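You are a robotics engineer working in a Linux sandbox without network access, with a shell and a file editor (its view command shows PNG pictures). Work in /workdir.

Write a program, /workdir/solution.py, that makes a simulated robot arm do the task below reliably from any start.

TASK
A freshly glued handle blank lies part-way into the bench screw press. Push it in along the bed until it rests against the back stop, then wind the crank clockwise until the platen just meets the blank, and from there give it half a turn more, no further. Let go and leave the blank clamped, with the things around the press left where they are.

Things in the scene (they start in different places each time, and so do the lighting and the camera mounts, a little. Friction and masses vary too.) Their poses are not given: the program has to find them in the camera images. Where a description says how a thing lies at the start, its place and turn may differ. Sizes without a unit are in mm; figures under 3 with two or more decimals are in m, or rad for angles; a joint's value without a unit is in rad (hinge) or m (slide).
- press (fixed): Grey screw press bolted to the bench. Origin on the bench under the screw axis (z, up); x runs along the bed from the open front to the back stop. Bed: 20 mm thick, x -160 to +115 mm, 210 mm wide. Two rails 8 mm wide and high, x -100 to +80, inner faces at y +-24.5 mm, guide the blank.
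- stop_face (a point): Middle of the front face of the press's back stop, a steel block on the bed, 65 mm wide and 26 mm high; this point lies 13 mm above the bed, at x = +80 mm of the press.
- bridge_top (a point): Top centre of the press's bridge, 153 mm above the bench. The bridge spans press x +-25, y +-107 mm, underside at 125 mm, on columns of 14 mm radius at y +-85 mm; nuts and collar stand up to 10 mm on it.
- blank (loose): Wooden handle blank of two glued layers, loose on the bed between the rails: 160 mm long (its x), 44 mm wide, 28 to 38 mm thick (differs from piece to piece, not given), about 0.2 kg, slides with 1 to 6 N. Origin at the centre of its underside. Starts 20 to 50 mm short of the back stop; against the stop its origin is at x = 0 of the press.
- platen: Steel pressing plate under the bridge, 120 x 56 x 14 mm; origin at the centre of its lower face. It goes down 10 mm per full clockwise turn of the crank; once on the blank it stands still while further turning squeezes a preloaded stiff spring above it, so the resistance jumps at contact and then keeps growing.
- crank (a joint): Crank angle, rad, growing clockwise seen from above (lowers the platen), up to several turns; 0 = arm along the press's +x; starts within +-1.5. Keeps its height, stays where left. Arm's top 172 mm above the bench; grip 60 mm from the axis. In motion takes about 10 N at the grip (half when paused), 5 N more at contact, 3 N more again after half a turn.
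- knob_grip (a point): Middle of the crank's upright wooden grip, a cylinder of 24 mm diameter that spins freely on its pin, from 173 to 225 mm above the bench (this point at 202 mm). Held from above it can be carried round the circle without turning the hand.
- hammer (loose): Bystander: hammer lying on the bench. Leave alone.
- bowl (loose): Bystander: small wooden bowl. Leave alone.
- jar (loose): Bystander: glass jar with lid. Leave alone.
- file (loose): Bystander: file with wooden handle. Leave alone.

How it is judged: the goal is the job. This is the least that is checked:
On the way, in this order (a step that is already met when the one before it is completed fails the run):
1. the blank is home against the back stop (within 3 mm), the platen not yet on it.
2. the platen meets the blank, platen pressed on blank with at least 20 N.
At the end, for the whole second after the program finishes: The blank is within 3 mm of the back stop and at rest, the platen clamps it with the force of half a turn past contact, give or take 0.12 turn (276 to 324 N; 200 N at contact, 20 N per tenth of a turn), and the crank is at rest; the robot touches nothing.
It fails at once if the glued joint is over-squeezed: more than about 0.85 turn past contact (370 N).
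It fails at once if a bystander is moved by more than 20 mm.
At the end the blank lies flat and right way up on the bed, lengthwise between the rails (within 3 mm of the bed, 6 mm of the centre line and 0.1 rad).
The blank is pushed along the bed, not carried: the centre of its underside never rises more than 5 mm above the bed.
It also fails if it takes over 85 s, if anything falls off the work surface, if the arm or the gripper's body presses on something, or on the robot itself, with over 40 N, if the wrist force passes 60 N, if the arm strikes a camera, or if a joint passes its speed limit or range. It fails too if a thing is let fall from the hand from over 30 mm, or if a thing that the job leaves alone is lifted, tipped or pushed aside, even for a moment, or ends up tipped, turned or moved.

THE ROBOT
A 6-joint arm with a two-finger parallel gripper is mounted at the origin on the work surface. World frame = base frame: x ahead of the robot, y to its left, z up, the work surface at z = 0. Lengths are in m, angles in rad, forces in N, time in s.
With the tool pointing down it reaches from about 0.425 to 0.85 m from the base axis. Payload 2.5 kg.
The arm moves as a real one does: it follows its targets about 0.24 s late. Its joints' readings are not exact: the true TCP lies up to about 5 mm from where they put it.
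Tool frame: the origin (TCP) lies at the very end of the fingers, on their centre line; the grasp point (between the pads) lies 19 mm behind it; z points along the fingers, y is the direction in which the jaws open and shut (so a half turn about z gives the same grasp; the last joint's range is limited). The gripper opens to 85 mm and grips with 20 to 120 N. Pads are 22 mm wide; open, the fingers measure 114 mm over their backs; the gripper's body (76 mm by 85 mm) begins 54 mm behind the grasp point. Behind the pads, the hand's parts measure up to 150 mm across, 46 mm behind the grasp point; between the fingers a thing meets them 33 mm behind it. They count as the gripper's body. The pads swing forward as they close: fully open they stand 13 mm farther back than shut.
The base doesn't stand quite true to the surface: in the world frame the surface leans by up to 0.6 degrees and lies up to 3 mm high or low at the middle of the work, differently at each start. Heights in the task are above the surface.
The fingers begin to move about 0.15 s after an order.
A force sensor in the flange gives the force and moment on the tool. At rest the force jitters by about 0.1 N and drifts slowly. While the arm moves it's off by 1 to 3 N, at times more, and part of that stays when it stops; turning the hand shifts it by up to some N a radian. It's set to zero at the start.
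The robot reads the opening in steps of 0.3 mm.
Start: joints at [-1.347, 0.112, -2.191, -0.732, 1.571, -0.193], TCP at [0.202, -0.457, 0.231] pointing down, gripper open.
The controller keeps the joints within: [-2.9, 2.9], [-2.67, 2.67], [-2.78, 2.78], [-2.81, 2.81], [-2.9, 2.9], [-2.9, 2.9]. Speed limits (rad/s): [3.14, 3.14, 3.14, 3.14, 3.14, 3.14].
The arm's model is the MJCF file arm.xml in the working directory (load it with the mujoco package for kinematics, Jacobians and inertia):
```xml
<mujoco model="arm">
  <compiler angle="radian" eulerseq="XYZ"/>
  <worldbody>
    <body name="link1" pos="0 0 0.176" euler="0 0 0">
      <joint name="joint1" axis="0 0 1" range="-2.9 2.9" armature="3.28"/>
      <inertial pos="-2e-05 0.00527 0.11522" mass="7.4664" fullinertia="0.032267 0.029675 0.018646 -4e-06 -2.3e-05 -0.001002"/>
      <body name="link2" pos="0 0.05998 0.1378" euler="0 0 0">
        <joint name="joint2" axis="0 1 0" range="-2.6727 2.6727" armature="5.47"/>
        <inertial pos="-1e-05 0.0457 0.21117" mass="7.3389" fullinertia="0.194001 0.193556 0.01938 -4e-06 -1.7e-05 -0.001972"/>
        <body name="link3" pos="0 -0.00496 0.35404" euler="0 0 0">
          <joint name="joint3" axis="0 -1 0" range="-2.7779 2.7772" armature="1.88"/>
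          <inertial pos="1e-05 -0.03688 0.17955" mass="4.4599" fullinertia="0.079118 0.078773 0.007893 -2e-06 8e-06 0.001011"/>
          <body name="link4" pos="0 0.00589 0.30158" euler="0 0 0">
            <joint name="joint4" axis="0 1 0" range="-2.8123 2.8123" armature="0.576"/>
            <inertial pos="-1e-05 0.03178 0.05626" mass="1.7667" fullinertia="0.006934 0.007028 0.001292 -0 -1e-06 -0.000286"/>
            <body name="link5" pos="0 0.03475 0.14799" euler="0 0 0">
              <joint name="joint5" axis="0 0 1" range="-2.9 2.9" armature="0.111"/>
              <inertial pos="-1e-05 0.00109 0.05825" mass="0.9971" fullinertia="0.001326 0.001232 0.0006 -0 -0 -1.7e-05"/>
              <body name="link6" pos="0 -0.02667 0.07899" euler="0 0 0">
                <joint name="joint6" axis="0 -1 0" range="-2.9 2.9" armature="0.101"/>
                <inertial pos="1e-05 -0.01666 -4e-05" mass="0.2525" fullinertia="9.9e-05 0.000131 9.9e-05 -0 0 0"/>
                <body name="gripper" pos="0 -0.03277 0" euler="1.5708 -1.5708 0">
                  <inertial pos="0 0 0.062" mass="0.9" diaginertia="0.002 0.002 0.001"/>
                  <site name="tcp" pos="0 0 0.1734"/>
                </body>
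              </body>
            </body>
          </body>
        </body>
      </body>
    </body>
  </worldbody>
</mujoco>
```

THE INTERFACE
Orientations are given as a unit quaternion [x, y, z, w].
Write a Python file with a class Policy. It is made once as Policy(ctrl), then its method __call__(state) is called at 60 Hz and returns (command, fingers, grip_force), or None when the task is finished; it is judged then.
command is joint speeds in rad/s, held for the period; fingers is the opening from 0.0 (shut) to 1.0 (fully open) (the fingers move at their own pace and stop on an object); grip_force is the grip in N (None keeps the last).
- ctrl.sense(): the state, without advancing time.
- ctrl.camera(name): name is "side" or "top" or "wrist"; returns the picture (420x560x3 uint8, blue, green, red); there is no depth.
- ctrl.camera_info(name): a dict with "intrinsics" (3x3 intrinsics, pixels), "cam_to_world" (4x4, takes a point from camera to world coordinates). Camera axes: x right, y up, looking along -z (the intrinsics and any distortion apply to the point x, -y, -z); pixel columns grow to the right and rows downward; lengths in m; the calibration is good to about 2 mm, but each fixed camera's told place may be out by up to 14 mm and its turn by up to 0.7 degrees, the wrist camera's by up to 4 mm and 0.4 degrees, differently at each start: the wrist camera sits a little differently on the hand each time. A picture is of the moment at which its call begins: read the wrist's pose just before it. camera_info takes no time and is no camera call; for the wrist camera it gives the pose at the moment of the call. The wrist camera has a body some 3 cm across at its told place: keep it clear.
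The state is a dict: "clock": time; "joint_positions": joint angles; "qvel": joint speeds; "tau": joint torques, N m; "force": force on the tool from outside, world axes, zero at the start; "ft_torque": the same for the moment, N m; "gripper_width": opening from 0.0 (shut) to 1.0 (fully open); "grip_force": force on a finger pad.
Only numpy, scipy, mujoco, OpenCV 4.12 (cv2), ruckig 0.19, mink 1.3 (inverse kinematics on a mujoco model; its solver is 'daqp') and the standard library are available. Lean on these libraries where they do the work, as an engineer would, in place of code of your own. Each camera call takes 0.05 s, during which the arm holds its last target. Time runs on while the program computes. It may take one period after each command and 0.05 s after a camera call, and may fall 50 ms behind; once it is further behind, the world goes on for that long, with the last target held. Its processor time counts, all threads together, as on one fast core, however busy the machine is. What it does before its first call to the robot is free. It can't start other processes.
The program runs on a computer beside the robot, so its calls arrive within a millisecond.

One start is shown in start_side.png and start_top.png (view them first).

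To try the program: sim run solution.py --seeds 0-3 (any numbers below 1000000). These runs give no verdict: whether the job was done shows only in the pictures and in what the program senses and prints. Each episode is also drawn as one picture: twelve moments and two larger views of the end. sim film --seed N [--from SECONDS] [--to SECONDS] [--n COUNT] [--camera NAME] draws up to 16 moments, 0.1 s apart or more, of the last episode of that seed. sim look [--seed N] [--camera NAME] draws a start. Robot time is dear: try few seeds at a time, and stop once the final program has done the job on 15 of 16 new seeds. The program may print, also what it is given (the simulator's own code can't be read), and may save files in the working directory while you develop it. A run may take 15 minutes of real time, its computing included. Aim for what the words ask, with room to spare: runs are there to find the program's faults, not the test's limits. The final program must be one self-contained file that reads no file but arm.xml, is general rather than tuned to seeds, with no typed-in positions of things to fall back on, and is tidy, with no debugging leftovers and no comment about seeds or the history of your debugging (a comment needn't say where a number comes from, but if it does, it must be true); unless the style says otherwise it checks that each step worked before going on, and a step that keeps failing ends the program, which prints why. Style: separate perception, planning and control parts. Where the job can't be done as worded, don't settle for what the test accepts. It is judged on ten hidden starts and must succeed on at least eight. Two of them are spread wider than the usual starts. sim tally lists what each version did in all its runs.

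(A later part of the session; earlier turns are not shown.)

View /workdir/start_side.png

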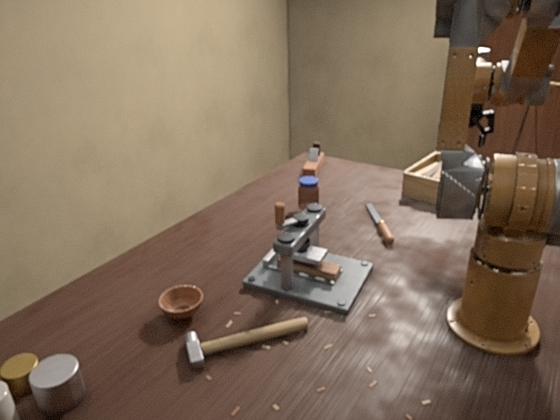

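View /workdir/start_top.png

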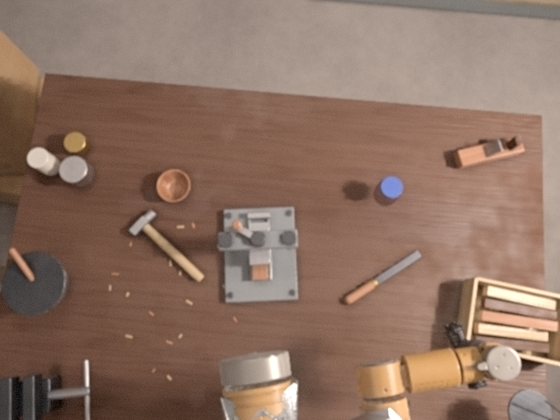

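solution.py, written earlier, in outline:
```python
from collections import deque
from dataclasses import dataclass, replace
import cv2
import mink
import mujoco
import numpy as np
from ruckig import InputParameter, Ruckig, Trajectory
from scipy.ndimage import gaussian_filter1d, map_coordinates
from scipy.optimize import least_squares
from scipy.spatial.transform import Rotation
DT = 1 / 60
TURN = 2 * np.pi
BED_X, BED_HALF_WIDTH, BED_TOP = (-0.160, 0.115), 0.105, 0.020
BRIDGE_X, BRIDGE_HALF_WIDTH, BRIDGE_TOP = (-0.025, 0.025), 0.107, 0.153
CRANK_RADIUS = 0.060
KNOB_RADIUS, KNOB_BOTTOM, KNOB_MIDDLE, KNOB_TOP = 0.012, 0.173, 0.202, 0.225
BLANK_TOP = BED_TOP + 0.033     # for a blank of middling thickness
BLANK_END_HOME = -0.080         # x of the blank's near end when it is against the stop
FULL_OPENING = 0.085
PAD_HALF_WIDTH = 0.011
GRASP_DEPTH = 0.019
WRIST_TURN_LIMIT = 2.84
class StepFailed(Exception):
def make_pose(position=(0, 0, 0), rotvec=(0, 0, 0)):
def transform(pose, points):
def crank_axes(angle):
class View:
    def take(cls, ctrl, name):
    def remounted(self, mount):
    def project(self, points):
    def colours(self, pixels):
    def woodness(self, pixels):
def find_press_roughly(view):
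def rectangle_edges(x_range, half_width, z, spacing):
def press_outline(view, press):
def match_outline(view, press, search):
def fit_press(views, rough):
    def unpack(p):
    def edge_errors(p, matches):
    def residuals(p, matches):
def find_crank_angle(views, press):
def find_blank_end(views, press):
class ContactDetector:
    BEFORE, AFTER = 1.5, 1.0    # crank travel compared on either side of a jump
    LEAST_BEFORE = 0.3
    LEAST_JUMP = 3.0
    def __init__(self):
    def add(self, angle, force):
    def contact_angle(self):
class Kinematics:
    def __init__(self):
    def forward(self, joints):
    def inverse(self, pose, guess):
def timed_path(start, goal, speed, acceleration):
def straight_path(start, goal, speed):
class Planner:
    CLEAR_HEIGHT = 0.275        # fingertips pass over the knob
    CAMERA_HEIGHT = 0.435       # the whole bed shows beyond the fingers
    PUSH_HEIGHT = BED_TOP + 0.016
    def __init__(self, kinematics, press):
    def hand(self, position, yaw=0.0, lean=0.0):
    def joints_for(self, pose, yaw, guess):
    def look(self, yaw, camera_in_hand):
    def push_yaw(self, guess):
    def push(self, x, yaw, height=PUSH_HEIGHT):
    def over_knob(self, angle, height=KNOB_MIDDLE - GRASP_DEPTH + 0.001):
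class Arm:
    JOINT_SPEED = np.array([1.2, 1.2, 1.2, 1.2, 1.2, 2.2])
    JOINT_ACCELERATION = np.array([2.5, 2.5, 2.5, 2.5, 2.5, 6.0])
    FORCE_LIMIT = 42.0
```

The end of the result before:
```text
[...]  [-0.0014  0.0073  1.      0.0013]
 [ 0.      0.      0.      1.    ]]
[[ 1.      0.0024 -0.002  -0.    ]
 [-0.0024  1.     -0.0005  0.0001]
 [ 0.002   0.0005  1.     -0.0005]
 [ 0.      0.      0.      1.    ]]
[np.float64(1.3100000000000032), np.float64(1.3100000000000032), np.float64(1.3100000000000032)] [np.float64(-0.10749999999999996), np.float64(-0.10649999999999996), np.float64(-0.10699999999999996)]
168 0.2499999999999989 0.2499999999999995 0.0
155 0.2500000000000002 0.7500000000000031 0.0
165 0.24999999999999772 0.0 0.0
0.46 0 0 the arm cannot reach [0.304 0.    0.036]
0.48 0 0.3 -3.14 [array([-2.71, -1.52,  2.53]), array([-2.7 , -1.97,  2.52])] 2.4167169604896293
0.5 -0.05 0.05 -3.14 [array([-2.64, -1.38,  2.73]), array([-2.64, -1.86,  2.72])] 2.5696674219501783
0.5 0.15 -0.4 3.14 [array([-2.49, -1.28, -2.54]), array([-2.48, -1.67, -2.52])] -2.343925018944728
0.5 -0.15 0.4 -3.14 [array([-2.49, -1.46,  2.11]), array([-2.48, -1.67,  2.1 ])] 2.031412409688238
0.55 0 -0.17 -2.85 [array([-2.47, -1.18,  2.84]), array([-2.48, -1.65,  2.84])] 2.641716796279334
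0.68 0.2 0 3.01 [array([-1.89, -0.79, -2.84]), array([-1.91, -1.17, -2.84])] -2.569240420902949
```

```bash
cd /workdir; cat > plot.py <<'E'
import pickle,sys,cv2,numpy as np
from scipy.ndimage import uniform_filter1d as uf
def panel(x,ys,lo,hi,title,W=800,H=260,dx=1):
    im=np.full((H,W,3),255,'u1'); X=lambda v:((v-x.min())/(np.ptp(x)+1e-9)*(W-40)+30); Y=lambda v:H-10-(v-lo)/(hi-lo)*(H-20)
    for g in range(lo,hi+1,5): cv2.line(im,(30,int(Y(g))),(W,int(Y(g))),(220,)*3); cv2.putText(im,str(g),(0,int(Y(g))+4),0,.4,0)
    for g in np.arange(np.ceil(x.min()),x.max(),dx): cv2.line(im,(int(X(g)),0),(int(X(g)),H),(230,)*3); cv2.putText(im,'%d'%g,(int(X(g)),H-1),0,.35,0)
    for y,c in zip(ys,[(0,0,255),(0,160,0),(255,0,0),(0,0,0)]): cv2.polylines(im,[np.c_[X(x),Y(y)].astype('i4')],False,c)
    cv2.putText(im,title,(40,14),0,.5,0); return im
rows=[]
for f in sys.argv[1:]:
    d=pickle.load(open(f,'rb')); t=np.array([l[0]['clock'] for l in d['log']]); F=np.array([l[0]['force']-l[2] for l in d['log']])@d['press'][:3,:3]
    w=np.array(d['wind']) if d['wind'] else np.zeros((2,12))+99
    k=t<w[0,0]+3
    rows.append(np.hstack([panel(t[k],(-F[k]).T,-15,35,f),panel(w[:,2],[w[:,3],w[:,4],w[:,5],uf(w[:,3],20)],-15,35,'tan rad z')]))
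cv2.imwrite('m.png',np.vstack(rows))
E
cat solution.py devtail.py > dev.py; sim run dev.py --seeds 0; python plot.py data/r_*
```

View /workdir/m.png

```text
seed 0: ran (39.58 s, 0.17 s of it while the program computed)
  peaks (forces smoothed over 0.04 s; joint_speed as a share of its limit): {'wrist_N': 54.36, 'joint_speed': 0.7}
  printed:
    The blank is home: stop felt, gap seen 0.5 mm.
    Stopped: the hand met too great a force.
    data/r_565_-150.pkl press [ 0.563  -0.1511  0.0013] [ 0.004 -0.002 -0.242] mount [0.0011 0.0023 0.0001] maxq [1.35 0.76 2.38 1.55 1.59 2.84]
seed 0 drawn, picture: /workdir/pics/film_6_0.png
1 run
```

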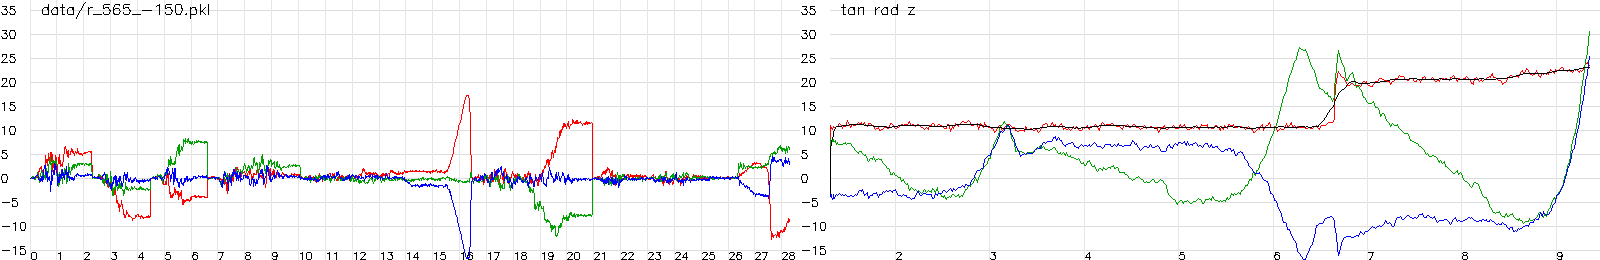

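```bash
cd /workdir; cat > an.py <<'E'
from solution import *
import pickle,sys
np.set_printoptions(precision=1,suppress=True,linewidth=200,floatmode='fixed',sign=' ')
d=pickle.load(open(sys.argv[1],'rb'));k=Kinematics();w=np.array(d['wind']);Pi=np.linalg.inv(d['press'])
L={l[0]['clock']:l for l in d['log']}; c0=w[0,6:9]
for r in w[::6]:
    s=L[r[0]][0];T=Pi@k.forward(s['joint_positions']);p=T[:3,3]-c0
    print('%.2f %.2f %.2f'%tuple(r[:3]),'F',r[3:6],'c',(r[6:9]-c0)*1e3,'R %.1f meas r %.1f z %.1f w %.1f g %.0f'%(r[9]*1e3,np.hypot(*p[:2])*1e3,p[2]*1e3,r[10]*1e3,r[11]),'tilt',T[:2,2]*1e3,'M',Pi[:3,:3]@s['ft_torque'])
E
python an.py data/r_565_-150.pkl; sim film --seed 0 --from 25 --to 36 --n 12 --camera wrist
```

```text
25.32 1.31 1.31 F [-0.1 -0.2 -0.0] c [ 0.0  0.0  0.0] R 60.0 meas r 60.0 z 0.0 w 46.0 g 0 tilt [ 0.1  0.1] M [-0.1  0.2  0.0]
25.43 1.31 1.31 F [-0.1 -0.0 -0.4] c [-0.0  0.0 -0.0] R 60.0 meas r 60.0 z -0.0 w 46.0 g 0 tilt [ 0.0  0.2] M [-0.1  0.2  0.0]
25.52 1.31 1.31 F [ 0.1 -0.0 -0.2] c [-0.0  0.0 -0.0] R 60.0 meas r 60.0 z -0.0 w 45.4 g 0 tilt [-0.0  0.2] M [-0.1  0.2  0.0]
25.62 1.31 1.31 F [-0.0  0.2 -0.0] c [-0.0  0.0 -0.0] R 60.0 meas r 60.0 z -0.1 w 42.9 g 0 tilt [-0.1  0.2] M [-0.1  0.2  0.1]
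25.73 1.31 1.31 F [-0.1  0.1  0.2] c [-0.0  0.0 -0.0] R 60.0 meas r 59.9 z -0.1 w 40.6 g 0 tilt [-0.1  0.2] M [-0.1  0.2  0.0]
25.82 1.31 1.31 F [-0.2  0.0 -0.2] c [-0.0  0.0 -0.0] R 60.0 meas r 59.9 z -0.1 w 38.0 g 0 tilt [-0.1  0.2] M [-0.1  0.2  0.0]
25.93 1.31 1.31 F [ 0.1  0.1  0.2] c [-0.0  0.0 -0.0] R 60.0 meas r 60.0 z -0.0 w 35.7 g 0 tilt [-0.0  0.2] M [-0.1  0.2  0.1]
26.02 1.31 1.31 F [-0.2 -0.1  0.0] c [-0.0  0.0 -0.0] R 60.0 meas r 59.9 z -0.1 w 33.1 g 0 tilt [-0.1  0.2] M [-0.1  0.2  0.0]
26.12 1.31 1.31 F [ 0.1  0.0 -0.1] c [-0.0  0.0 -0.0] R 60.0 meas r 59.9 z -0.1 w 30.8 g 0 tilt [-0.2  0.2] M [-0.1  0.2  0.0]
26.23 1.31 1.31 F [ 0.1 -0.1  0.1] c [-0.0  0.0 -0.0] R 60.0 meas r 59.9 z -0.1 w 28.2 g 0 tilt [-0.1  0.2] M [-0.1  0.2  0.1]
26.32 1.31 1.31 F [-0.2  0.1  0.0] c [-0.0  0.0 -0.0] R 60.0 meas r 59.9 z -0.1 w 25.9 g 0 tilt [-0.1  0.2] M [-0.1  0.2  0.0]
26.43 1.31 1.31 F [-1.1  1.9  0.8] c [-0.0 -0.0 -0.0] R 60.0 meas r 60.5 z 0.0 w 23.6 g 9 tilt [ 0.0 -0.7] M [-0.3  0.3  0.1]
26.52 1.31 1.31 F [-1.5  1.5  1.3] c [-0.0 -0.1  0.0] R 60.0 meas r 60.5 z 0.1 w 23.3 g 22 tilt [ 0.0 -0.9] M [-0.4  0.4  0.1]
26.62 1.31 1.31 F [-1.8  2.0  1.9] c [-0.0 -0.1  0.0] R 60.0 meas r 60.5 z 0.1 w 23.0 g 36 tilt [ 0.0 -1.0] M [-0.4  0.5  0.0]
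26.73 1.31 1.31 F [-2.3  1.6  2.2] c [-0.0 -0.1  0.0] R 60.0 meas r 60.5 z 0.2 w 22.7 g 49 tilt [ 0.1 -1.1] M [-0.4  0.6  0.1]
26.82 1.31 1.31 F [-2.9  1.7  2.6] c [-0.1 -0.2  0.1] R 60.0 meas r 60.5 z 0.2 w 22.4 g 63 tilt [ 0.1 -1.2] M [-0.4  0.7  0.0]
26.93 1.31 1.31 F [-3.4  1.2  3.0] c [-0.1 -0.2  0.1] R 60.0 meas r 60.5 z 0.2 w 22.4 g 77 tilt [ 0.2 -1.2] M [-0.3  0.8  0.0]
27.02 1.31 1.31 F [-3.6  1.5  3.4] c [-0.1 -0.2  0.1] R 60.0 meas r 60.5 z 0.3 w 22.1 g 88 tilt [ 0.2 -1.2] M [-0.3  0.8  0.0]
27.12 1.31 1.31 F [-3.6  1.4  3.4] c [-0.2 -0.2  0.2] R 60.0 meas r 60.5 z 0.2 w 22.1 g 88 tilt [ 0.2 -1.2] M [-0.3  0.8  0.0]
27.23 1.31 1.31 F [-3.3  1.4  3.5] c [-0.2 -0.3  0.2] R 60.0 meas r 60.5 z 0.3 w 22.1 g 88 tilt [ 0.3 -1.3] M [-0.4  0.7  0.0]
27.32 1.31 1.31 F [-2.6  1.6  3.9] c [-0.2 -0.3  0.3] R 60.0 meas r 60.5 z 0.2 w 22.1 g 88 tilt [ 0.3 -1.1] M [-0.4  0.7  0.0]
27.43 1.33 1.31 F [-2.6  2.0  3.6] c [-0.2 -0.3  0.3] R 60.0 meas r 60.5 z 0.2 w 22.1 g 88 tilt [ 0.3 -1.1] M [-0.5  0.6  0.0]
27.52 1.39 1.31 F [-0.4  3.4  3.9] c [-0.2 -0.3  0.4] R 60.0 meas r 60.5 z 0.2 w 22.1 g 88 tilt [ 0.6 -0.9] M [-0.7  0.1  0.0]
27.62 1.47 1.31 F [11.0  8.2 -3.8] c [-0.2 -0.4  0.4] R 60.0 meas r 60.4 z 0.4 w 22.1 g 88 tilt [ 2.1  0.2] M [-1.1 -2.2  0.1]
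27.73 1.57 1.36 F [10.6  7.6 -4.2] c [-0.2 -0.5  0.3] R 60.1 meas r 60.4 z 0.4 w 22.1 g 88 tilt [ 2.1  0.2] M [-1.1 -2.1  0.0]
27.82 1.67 1.43 F [10.9  7.1 -3.7] c [-0.2 -0.6  0.3] R 60.1 meas r 60.4 z 0.4 w 22.1 g 88 tilt [ 1.9 -0.1] M [-1.2 -2.0  0.0]
27.93 1.77 1.51 F [11.1  7.1 -3.8] c [-0.2 -0.7  0.2] R 60.2 meas r 60.4 z 0.4 w 22.1 g 88 tilt [ 1.8 -0.2] M [-1.2 -1.9  0.0]
28.02 1.87 1.61 F [11.5  5.1 -3.1] c [-0.2 -0.7  0.2] R 60.2 meas r 60.4 z 0.4 w 22.1 g 88 tilt [ 1.6 -0.3] M [-1.2 -1.8  0.0]
28.12 1.97 1.70 F [10.8  3.8 -3.0] c [-0.2 -0.8  0.2] R 60.2 meas r 60.5 z 0.4 w 22.1 g 88 tilt [ 1.5 -0.4] M [-1.2 -1.7  0.0]
28.23 2.07 1.80 F [10.3  3.8 -3.0] c [-0.2 -0.8  0.1] R 60.2 meas r 60.5 z 0.5 w 22.1 g 88 tilt [ 1.6 -0.5] M [-1.3 -1.6  0.0]
28.32 2.17 1.90 F [10.7  2.5 -2.7] c [-0.2 -0.9  0.1] R 60.2 meas r 60.5 z 0.5 w 22.1 g 88 tilt [ 1.7 -0.5] M [-1.3 -1.6  0.0]
28.43 2.27 2.00 F [10.4  0.5 -2.4] c [-0.2 -0.9  0.0] R 60.2 meas r 60.5 z 0.5 w 22.1 g 88 tilt [ 1.9  0.6] M [-0.9 -1.7  0.0]
28.52 2.37 2.10 F [11.1 -0.9 -3.7] c [-0.2 -0.9 -0.0] R 60.2 meas r 60.5 z 0.5 w 22.1 g 88 tilt [ 2.2  0.8] M [-0.9 -1.7  0.0]
28.62 2.47 2.20 F [11.0 -2.6 -4.2] c [-0.2 -0.9 -0.1] R 60.2 meas r 60.5 z 0.5 w 22.1 g 88 tilt [ 2.2  0.7] M [-0.9 -1.7  0.0]
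28.73 2.57 2.30 F [10.4 -2.9 -3.3] c [-0.2 -0.8 -0.1] R 60.2 meas r 60.5 z 0.5 w 22.1 g 88 tilt [ 2.2  0.3] M [-1.0 -1.7  0.0]
28.82 2.67 2.39 F [11.3 -2.2 -4.2] c [-0.1 -0.8 -0.1] R 60.2 meas r 60.4 z 0.5 w 22.1 g 88 tilt [ 2.1 -0.1] M [-1.1 -1.6  0.0]
28.93 2.77 2.49 F [11.0 -3.8 -3.2] c [-0.1 -0.8 -0.2] R 60.2 meas r 60.3 z 0.6 w 22.1 g 88 tilt [ 2.1 -0.7] M [-1.3 -1.5  0.0]
29.02 2.87 2.59 F [ 9.8 -4.0 -2.2] c [-0.1 -0.8 -0.2] R 60.2 meas r 60.3 z 0.6 w 22.1 g 88 tilt [ 2.0 -1.3] M [-1.4 -1.4  0.0]
29.12 2.97 2.68 F [11.0 -4.0 -2.0] c [-0.0 -0.7 -0.2] R 60.2 meas r 60.2 z 0.6 w 22.1 g 88 tilt [ 1.8 -2.4] M [-1.6 -1.2  0.0]
29.23 3.07 2.78 F [11.9 -1.6 -1.5] c [ 0.0 -0.7 -0.3] R 60.1 meas r 60.1 z 0.6 w 22.1 g 89 tilt [ 1.5 -3.7] M [-1.7 -0.9  0.0]
29.32 3.17 2.87 F [11.3 -1.0  1.5] c [ 0.0 -0.7 -0.3] R 60.1 meas r 60.1 z 0.6 w 22.1 g 89 tilt [ 1.1 -5.2] M [-1.8 -0.4  0.0]
29.43 3.27 2.96 F [ 11.0   2.5   4.1] c [ 0.0 -0.7 -0.2] R 60.1 meas r 60.0 z 0.6 w 22.1 g 89 tilt [ 0.5 -6.8] M [-1.9  0.3  0.0]
29.52 3.37 3.05 F [ 9.6  7.4  6.3] c [-0.0 -0.7 -0.2] R 60.2 meas r 59.9 z 0.5 w 22.1 g 90 tilt [-0.1 -8.1] M [-1.9  1.3  0.0]
29.62 3.47 3.15 F [ 10.4  11.9  10.0] c [-0.1 -0.7 -0.1] R 60.2 meas r 59.7 z 0.5 w 22.1 g 90 tilt [-0.5 -8.7] M [-1.8  2.4  0.0]
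29.73 3.57 3.26 F [ 10.5   7.4   8.0] c [-0.3 -0.7  0.0] R 60.3 meas r 59.8 z 0.6 w 22.1 g 90 tilt [-0.0 -7.8] M [-1.7  1.8  0.0]
29.82 3.67 3.36 F [ 9.6  5.2  5.1] c [-0.3 -0.7  0.1] R 60.3 meas r 59.8 z 0.6 w 22.1 g 90 tilt [ 0.2 -7.4] M [-1.6  1.6  0.0]
29.93 3.77 3.47 F [ 10.0   5.5   5.4] c [-0.4 -0.7  0.2] R 60.3 meas r 59.7 z 0.5 w 22.1 g 90 tilt [-0.2 -6.9] M [-1.4  2.0  0.0]
30.02 3.87 3.57 F [ 11.1   6.5   7.3] c [-0.4 -0.7  0.2] R 60.3 meas r 59.7 z 0.6 w 22.1 g 90 tilt [-0.3 -6.2] M [-1.2  2.2  0.0]
30.12 3.97 3.68 F [ 11.0   6.4   8.3] c [-0.5 -0.6  0.3] R 60.4 meas r 59.6 z 0.6 w 22.1 g 90 tilt [-0.3 -5.1] M [-1.1  2.3  0.0]
30.23 4.07 3.78 F [ 10.2   5.3   7.0] c [-0.6 -0.6  0.4] R 60.4 meas r 59.6 z 0.6 w 22.1 g 90 tilt [-0.3 -4.3] M [-1.0  2.3  0.0]
30.32 4.17 3.88 F [ 10.7   4.2   7.1] c [-0.6 -0.6  0.5] R 60.4 meas r 59.7 z 0.6 w 22.1 g 90 tilt [-0.5 -3.5] M [-0.9  2.3  0.0]
30.43 4.27 3.99 F [ 10.4   3.2   6.5] c [-0.6 -0.5  0.6] R 60.4 meas r 59.7 z 0.5 w 22.1 g 90 tilt [-0.7 -2.8] M [-0.8  2.2  0.0]
30.52 4.37 4.09 F [ 10.8   2.4   7.1] c [-0.7 -0.5  0.7] R 60.4 meas r 59.7 z 0.5 w 22.1 g 90 tilt [-0.9 -2.3] M [-0.7  2.2  0.0]
30.62 4.47 4.19 F [ 11.6   1.5   6.1] c [-0.7 -0.5  0.8] R 60.4 meas r 59.7 z 0.5 w 22.1 g 90 tilt [-1.0 -1.8] M [-0.6  2.2  0.0]
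30.73 4.57 4.29 F [ 11.4   2.3   6.6] c [-0.7 -0.5  0.8] R 60.5 meas r 59.7 z 0.4 w 22.1 g 90 tilt [-1.3 -1.2] M [-0.6  2.2  0.0]
30.82 4.67 4.39 F [ 10.3   1.0   6.8] c [-0.7 -0.5  0.9] R 60.5 meas r 59.7 z 0.5 w 22.1 g 90 tilt [-1.4 -0.7] M [-0.5  2.2  0.0]
30.93 4.77 4.49 F [10.5 -0.1  6.9] c [-0.7 -0.4  1.0] R 60.5 meas r 59.7 z 0.4 w 22.1 g 89 tilt [-1.6 -0.2] M [-0.4  2.2  0.0]
31.02 4.87 4.59 F [10.2 -0.1  5.8] c [-0.7 -0.4  1.1] R 60.5 meas r 59.7 z 0.4 w 22.1 g 89 tilt [-1.7  0.3] M [-0.4  2.2  0.0]
31.12 4.97 4.69 F [10.4 -0.9  6.5] c [-0.7 -0.5  1.2] R 60.5 meas r 59.7 z 0.4 w 22.1 g 89 tilt [-1.8  0.8] M [-0.3  2.2  0.0]
31.23 5.07 4.79 F [ 9.4 -0.7  6.5] c [-0.7 -0.5  1.2] R 60.5 meas r 59.8 z 0.4 w 22.1 g 89 tilt [-2.1  1.3] M [-0.2  2.2  0.0]
31.32 5.17 4.89 F [10.0 -3.0  6.6] c [-0.7 -0.5  1.3] R 60.5 meas r 59.8 z 0.4 w 22.1 g 89 tilt [-2.3  1.1] M [-0.3  2.2  0.0]
31.43 5.27 4.98 F [10.2 -5.4  6.7] c [-0.7 -0.5  1.4] R 60.4 meas r 59.8 z 0.3 w 22.1 g 89 tilt [-2.6  0.7] M [-0.4  2.3  0.0]
31.52 5.37 5.08 F [10.4 -4.9  6.9] c [-0.7 -0.6  1.5] R 60.4 meas r 59.8 z 0.3 w 22.1 g 89 tilt [-2.9  1.1] M [-0.3  2.4  0.0]
31.62 5.47 5.17 F [10.7 -4.8  7.4] c [-0.7 -0.6  1.6] R 60.4 meas r 59.8 z 0.3 w 22.1 g 90 tilt [-3.0  1.7] M [-0.1  2.4  0.0]
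31.73 5.57 5.27 F [10.9 -5.0  7.0] c [-0.8 -0.7  1.6] R 60.4 meas r 59.8 z 0.3 w 22.1 g 90 tilt [-3.1  2.7] M [ 0.0  2.4  0.0]
31.82 5.67 5.36 F [10.3 -3.9  6.4] c [-0.8 -0.7  1.7] R 60.3 meas r 59.8 z 0.3 w 22.1 g 89 tilt [-3.1  3.8] M [ 0.2  2.3  0.0]
31.93 5.77 5.46 F [10.7 -4.9  5.5] c [-0.8 -0.8  1.8] R 60.3 meas r 59.8 z 0.2 w 22.1 g 89 tilt [-3.2  5.0] M [ 0.4  2.3  0.0]
32.02 5.87 5.55 F [10.8 -4.1  6.2] c [-0.9 -0.8  1.9] R 60.3 meas r 59.8 z 0.2 w 22.1 g 89 tilt [-3.1  6.4] M [ 0.7  2.1  0.0]
32.12 5.97 5.64 F [10.8 -3.1  5.2] c [-0.9 -0.9  1.9] R 60.3 meas r 59.8 z 0.2 w 22.1 g 89 tilt [-3.0  7.9] M [ 0.9  1.9  0.1]
32.23 6.07 5.72 F [10.5 -1.6  3.5] c [-0.9 -0.9  2.0] R 60.3 meas r 59.8 z 0.3 w 22.1 g 89 tilt [-2.6  9.6] M [ 1.1  1.5  0.1]
32.33 6.17 5.81 F [ 9.7  0.6  1.0] c [-1.0 -0.9  2.0] R 60.3 meas r 59.8 z 0.3 w 22.1 g 89 tilt [-2.1 11.5] M [ 1.4  0.9  0.0]
32.42 6.27 5.90 F [10.0  4.0 -0.2] c [-0.9 -0.9  2.0] R 60.3 meas r 59.8 z 0.3 w 22.1 g 89 tilt [-1.4 13.5] M [ 1.6  0.2  0.0]
32.52 6.37 5.99 F [10.6  8.6 -3.3] c [-0.9 -0.8  2.0] R 60.3 meas r 59.7 z 0.3 w 22.1 g 89 tilt [-0.5 15.4] M [ 1.8 -0.8  0.0]
32.62 6.47 6.08 F [10.3 14.2 -7.1] c [-0.7 -0.8  2.0] R 60.3 meas r 59.6 z 0.4 w 22.1 g 88 tilt [  0.7  17.0] M [ 1.9 -2.1  0.0]
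32.73 6.57 6.17 F [ 11.0  21.2 -10.8] c [-0.5 -0.8  1.9] R 60.4 meas r 59.5 z 0.5 w 22.1 g 88 tilt [  2.0  17.7] M [ 1.8 -3.6 -0.0]
32.83 6.67 6.28 F [ 10.5  27.1 -15.7] c [-0.3 -0.8  1.7] R 60.5 meas r 59.4 z 0.5 w 22.1 g 89 tilt [  2.7  17.2] M [ 1.4 -5.0 -0.0]
32.92 6.77 6.40 F [ 10.4  23.9 -14.3] c [ 0.1 -0.8  1.5] R 60.7 meas r 59.5 z 0.5 w 22.1 g 89 tilt [  2.5  15.5] M [ 0.8 -4.7 -0.0]
33.02 6.87 6.52 F [11.0 18.4 -9.4] c [ 0.3 -0.8  1.4] R 60.8 meas r 59.7 z 0.4 w 22.1 g 89 tilt [  2.6  13.4] M [ 0.6 -3.8 -0.0]
33.12 6.97 6.63 F [11.6 16.0 -8.3] c [ 0.5 -0.9  1.3] R 60.9 meas r 59.8 z 0.4 w 22.1 g 90 tilt [  2.6  11.7] M [ 0.4 -3.5 -0.0]
33.23 7.07 6.69 F [ 22.2  26.5 -16.2] c [ 0.7 -1.0  1.1] R 60.9 meas r 59.6 z 0.5 w 22.1 g 89 tilt [  5.1  16.2] M [ 0.9 -6.0 -0.1]
33.33 7.17 6.81 F [ 19.3  21.3 -12.2] c [ 1.0 -1.1  1.0] R 61.1 meas r 59.8 z 0.4 w 22.1 g 89 tilt [  5.0  14.3] M [ 0.5 -5.1 -0.0]
33.42 7.27 6.92 F [ 19.0  18.4 -11.1] c [ 1.2 -1.2  0.8] R 61.2 meas r 59.9 z 0.4 w 22.1 g 89 tilt [  5.0  13.0] M [ 0.3 -4.8 -0.0]
33.52 7.37 7.03 F [ 19.1  15.4 -10.6] c [ 1.3 -1.4  0.7] R 61.2 meas r 60.0 z 0.4 w 22.1 g 89 tilt [  5.0  12.0] M [ 0.1 -4.6 -0.0]
33.62 7.47 7.14 F [ 20.7  12.7 -10.0] c [ 1.4 -1.5  0.6] R 61.3 meas r 60.1 z 0.4 w 22.1 g 89 tilt [  5.0  11.2] M [ 0.0 -4.3 -0.0]
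33.73 7.57 7.25 F [19.4 10.7 -9.4] c [ 1.5 -1.6  0.4] R 61.4 meas r 60.2 z 0.4 w 22.1 g 89 tilt [  4.9  10.4] M [-0.1 -4.1 -0.0]
33.83 7.67 7.36 F [21.2 10.1 -8.0] c [ 1.6 -1.7  0.3] R 61.4 meas r 60.3 z 0.4 w 22.1 g 90 tilt [ 4.9  9.7] M [-0.2 -4.0 -0.0]
33.92 7.77 7.46 F [20.7  7.8 -8.2] c [ 1.6 -1.8  0.2] R 61.5 meas r 60.3 z 0.4 w 22.1 g 90 tilt [ 5.1  9.0] M [-0.3 -3.9 -0.0]
34.02 7.87 7.57 F [19.9  6.6 -7.6] c [ 1.7 -1.9  0.1] R 61.5 meas r 60.4 z 0.4 w 22.1 g 90 tilt [ 5.1  8.3] M [-0.4 -3.8 -0.0]
34.12 7.97 7.67 F [20.5  4.4 -8.3] c [ 1.7 -2.0  0.0] R 61.5 meas r 60.4 z 0.4 w 22.1 g 90 tilt [ 5.0  7.7] M [-0.5 -3.7  0.0]
34.23 8.07 7.78 F [20.7  3.6 -8.9] c [ 1.7 -2.0 -0.1] R 61.5 meas r 60.5 z 0.4 w 22.1 g 90 tilt [ 5.0  7.0] M [-0.6 -3.7  0.0]
34.33 8.17 7.88 F [21.0  1.6 -9.7] c [ 1.7 -2.0 -0.2] R 61.5 meas r 60.5 z 0.5 w 22.1 g 90 tilt [ 5.1  6.2] M [-0.8 -3.7  0.0]
34.42 8.27 7.99 F [20.6  1.1 -9.0] c [ 1.7 -2.0 -0.3] R 61.5 meas r 60.6 z 0.5 w 22.1 g 90 tilt [ 5.0  5.4] M [-0.9 -3.7  0.0]
34.52 8.37 8.09 F [20.3 -1.8 -8.4] c [ 1.7 -2.0 -0.4] R 61.5 meas r 60.5 z 0.5 w 22.1 g 90 tilt [ 5.0  4.7] M [-1.0 -3.6  0.0]
34.62 8.47 8.19 F [20.2 -2.1 -8.9] c [ 1.7 -2.0 -0.5] R 61.5 meas r 60.5 z 0.5 w 22.1 g 90 tilt [ 5.1  3.9] M [-1.1 -3.6  0.0]
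34.73 8.57 8.29 F [21.1 -5.7 -9.0] c [ 1.7 -2.0 -0.6] R 61.5 meas r 60.6 z 0.5 w 22.1 g 89 tilt [ 5.4  4.4] M [-1.0 -3.8  0.0]
34.83 8.67 8.39 F [20.4 -7.3 -9.5] c [ 1.8 -1.9 -0.7] R 61.5 meas r 60.6 z 0.5 w 22.1 g 89 tilt [ 5.5  3.8] M [-1.2 -3.8  0.0]
34.92 8.77 8.48 F [ 20.7  -8.1 -10.2] c [ 1.8 -1.8 -0.8] R 61.4 meas r 60.6 z 0.5 w 22.1 g 90 tilt [ 5.4  2.6] M [-1.4 -3.8  0.0]
35.02 8.87 8.58 F [ 21.1  -8.6 -11.2] c [ 1.9 -1.7 -0.9] R 61.4 meas r 60.5 z 0.6 w 22.1 g 90 tilt [ 5.3  1.0] M [-1.6 -3.8  0.0]
35.12 8.97 8.67 F [ 22.2  -9.0 -10.0] c [ 1.9 -1.7 -1.1] R 61.4 meas r 60.5 z 0.6 w 22.1 g 90 tilt [ 5.2 -0.9] M [-1.9 -3.7  0.0]
35.23 9.07 8.76 F [21.6 -8.6 -9.2] c [ 2.0 -1.6 -1.2] R 61.3 meas r 60.4 z 0.6 w 22.1 g 90 tilt [ 4.8 -3.0] M [-2.2 -3.6  0.0]
35.33 9.17 8.85 F [21.7 -7.8 -7.9] c [ 2.1 -1.5 -1.3] R 61.3 meas r 60.4 z 0.7 w 22.1 g 90 tilt [ 4.4 -5.5] M [-2.5 -3.3  0.1]
35.42 9.27 8.94 F [22.5 -6.2 -7.0] c [ 2.2 -1.5 -1.4] R 61.2 meas r 60.3 z 0.6 w 22.1 g 90 tilt [ 3.8 -8.5] M [-2.9 -2.8  0.0]
35.52 9.37 9.02 F [22.5 -3.7 -3.4] c [ 2.2 -1.5 -1.4] R 61.2 meas r 60.2 z 0.7 w 22.1 g 90 tilt [  3.0 -11.9] M [-3.3 -2.0  0.1]
35.62 9.47 9.10 F [ 22.3   0.4   0.4] c [ 2.3 -1.5 -1.5] R 61.2 meas r 60.1 z 0.6 w 22.1 g 91 tilt [  1.9 -15.6] M [-3.6 -1.0  0.1]
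35.73 9.57 9.18 F [ 22.0   7.4   5.7] c [ 2.2 -1.5 -1.4] R 61.2 meas r 59.9 z 0.5 w 22.1 g 92 tilt [  0.7 -19.6] M [-4.0  0.6  0.0]
35.83 9.67 9.26 F [ 22.5  16.6  13.1] c [ 2.1 -1.5 -1.3] R 61.3 meas r 59.7 z 0.5 w 22.1 g 93 tilt [ -0.7 -23.5] M [-4.2  2.7 -0.0]
35.92 9.75 9.34 F [ 23.6  28.7  23.6] c [ 1.9 -1.5 -1.1] R 61.4 meas r 59.5 z 0.4 w 22.1 g 94 tilt [ -2.1 -26.6] M [-4.2  5.4 -0.1]
picture: /workdir/pics/part_0_0.png
```

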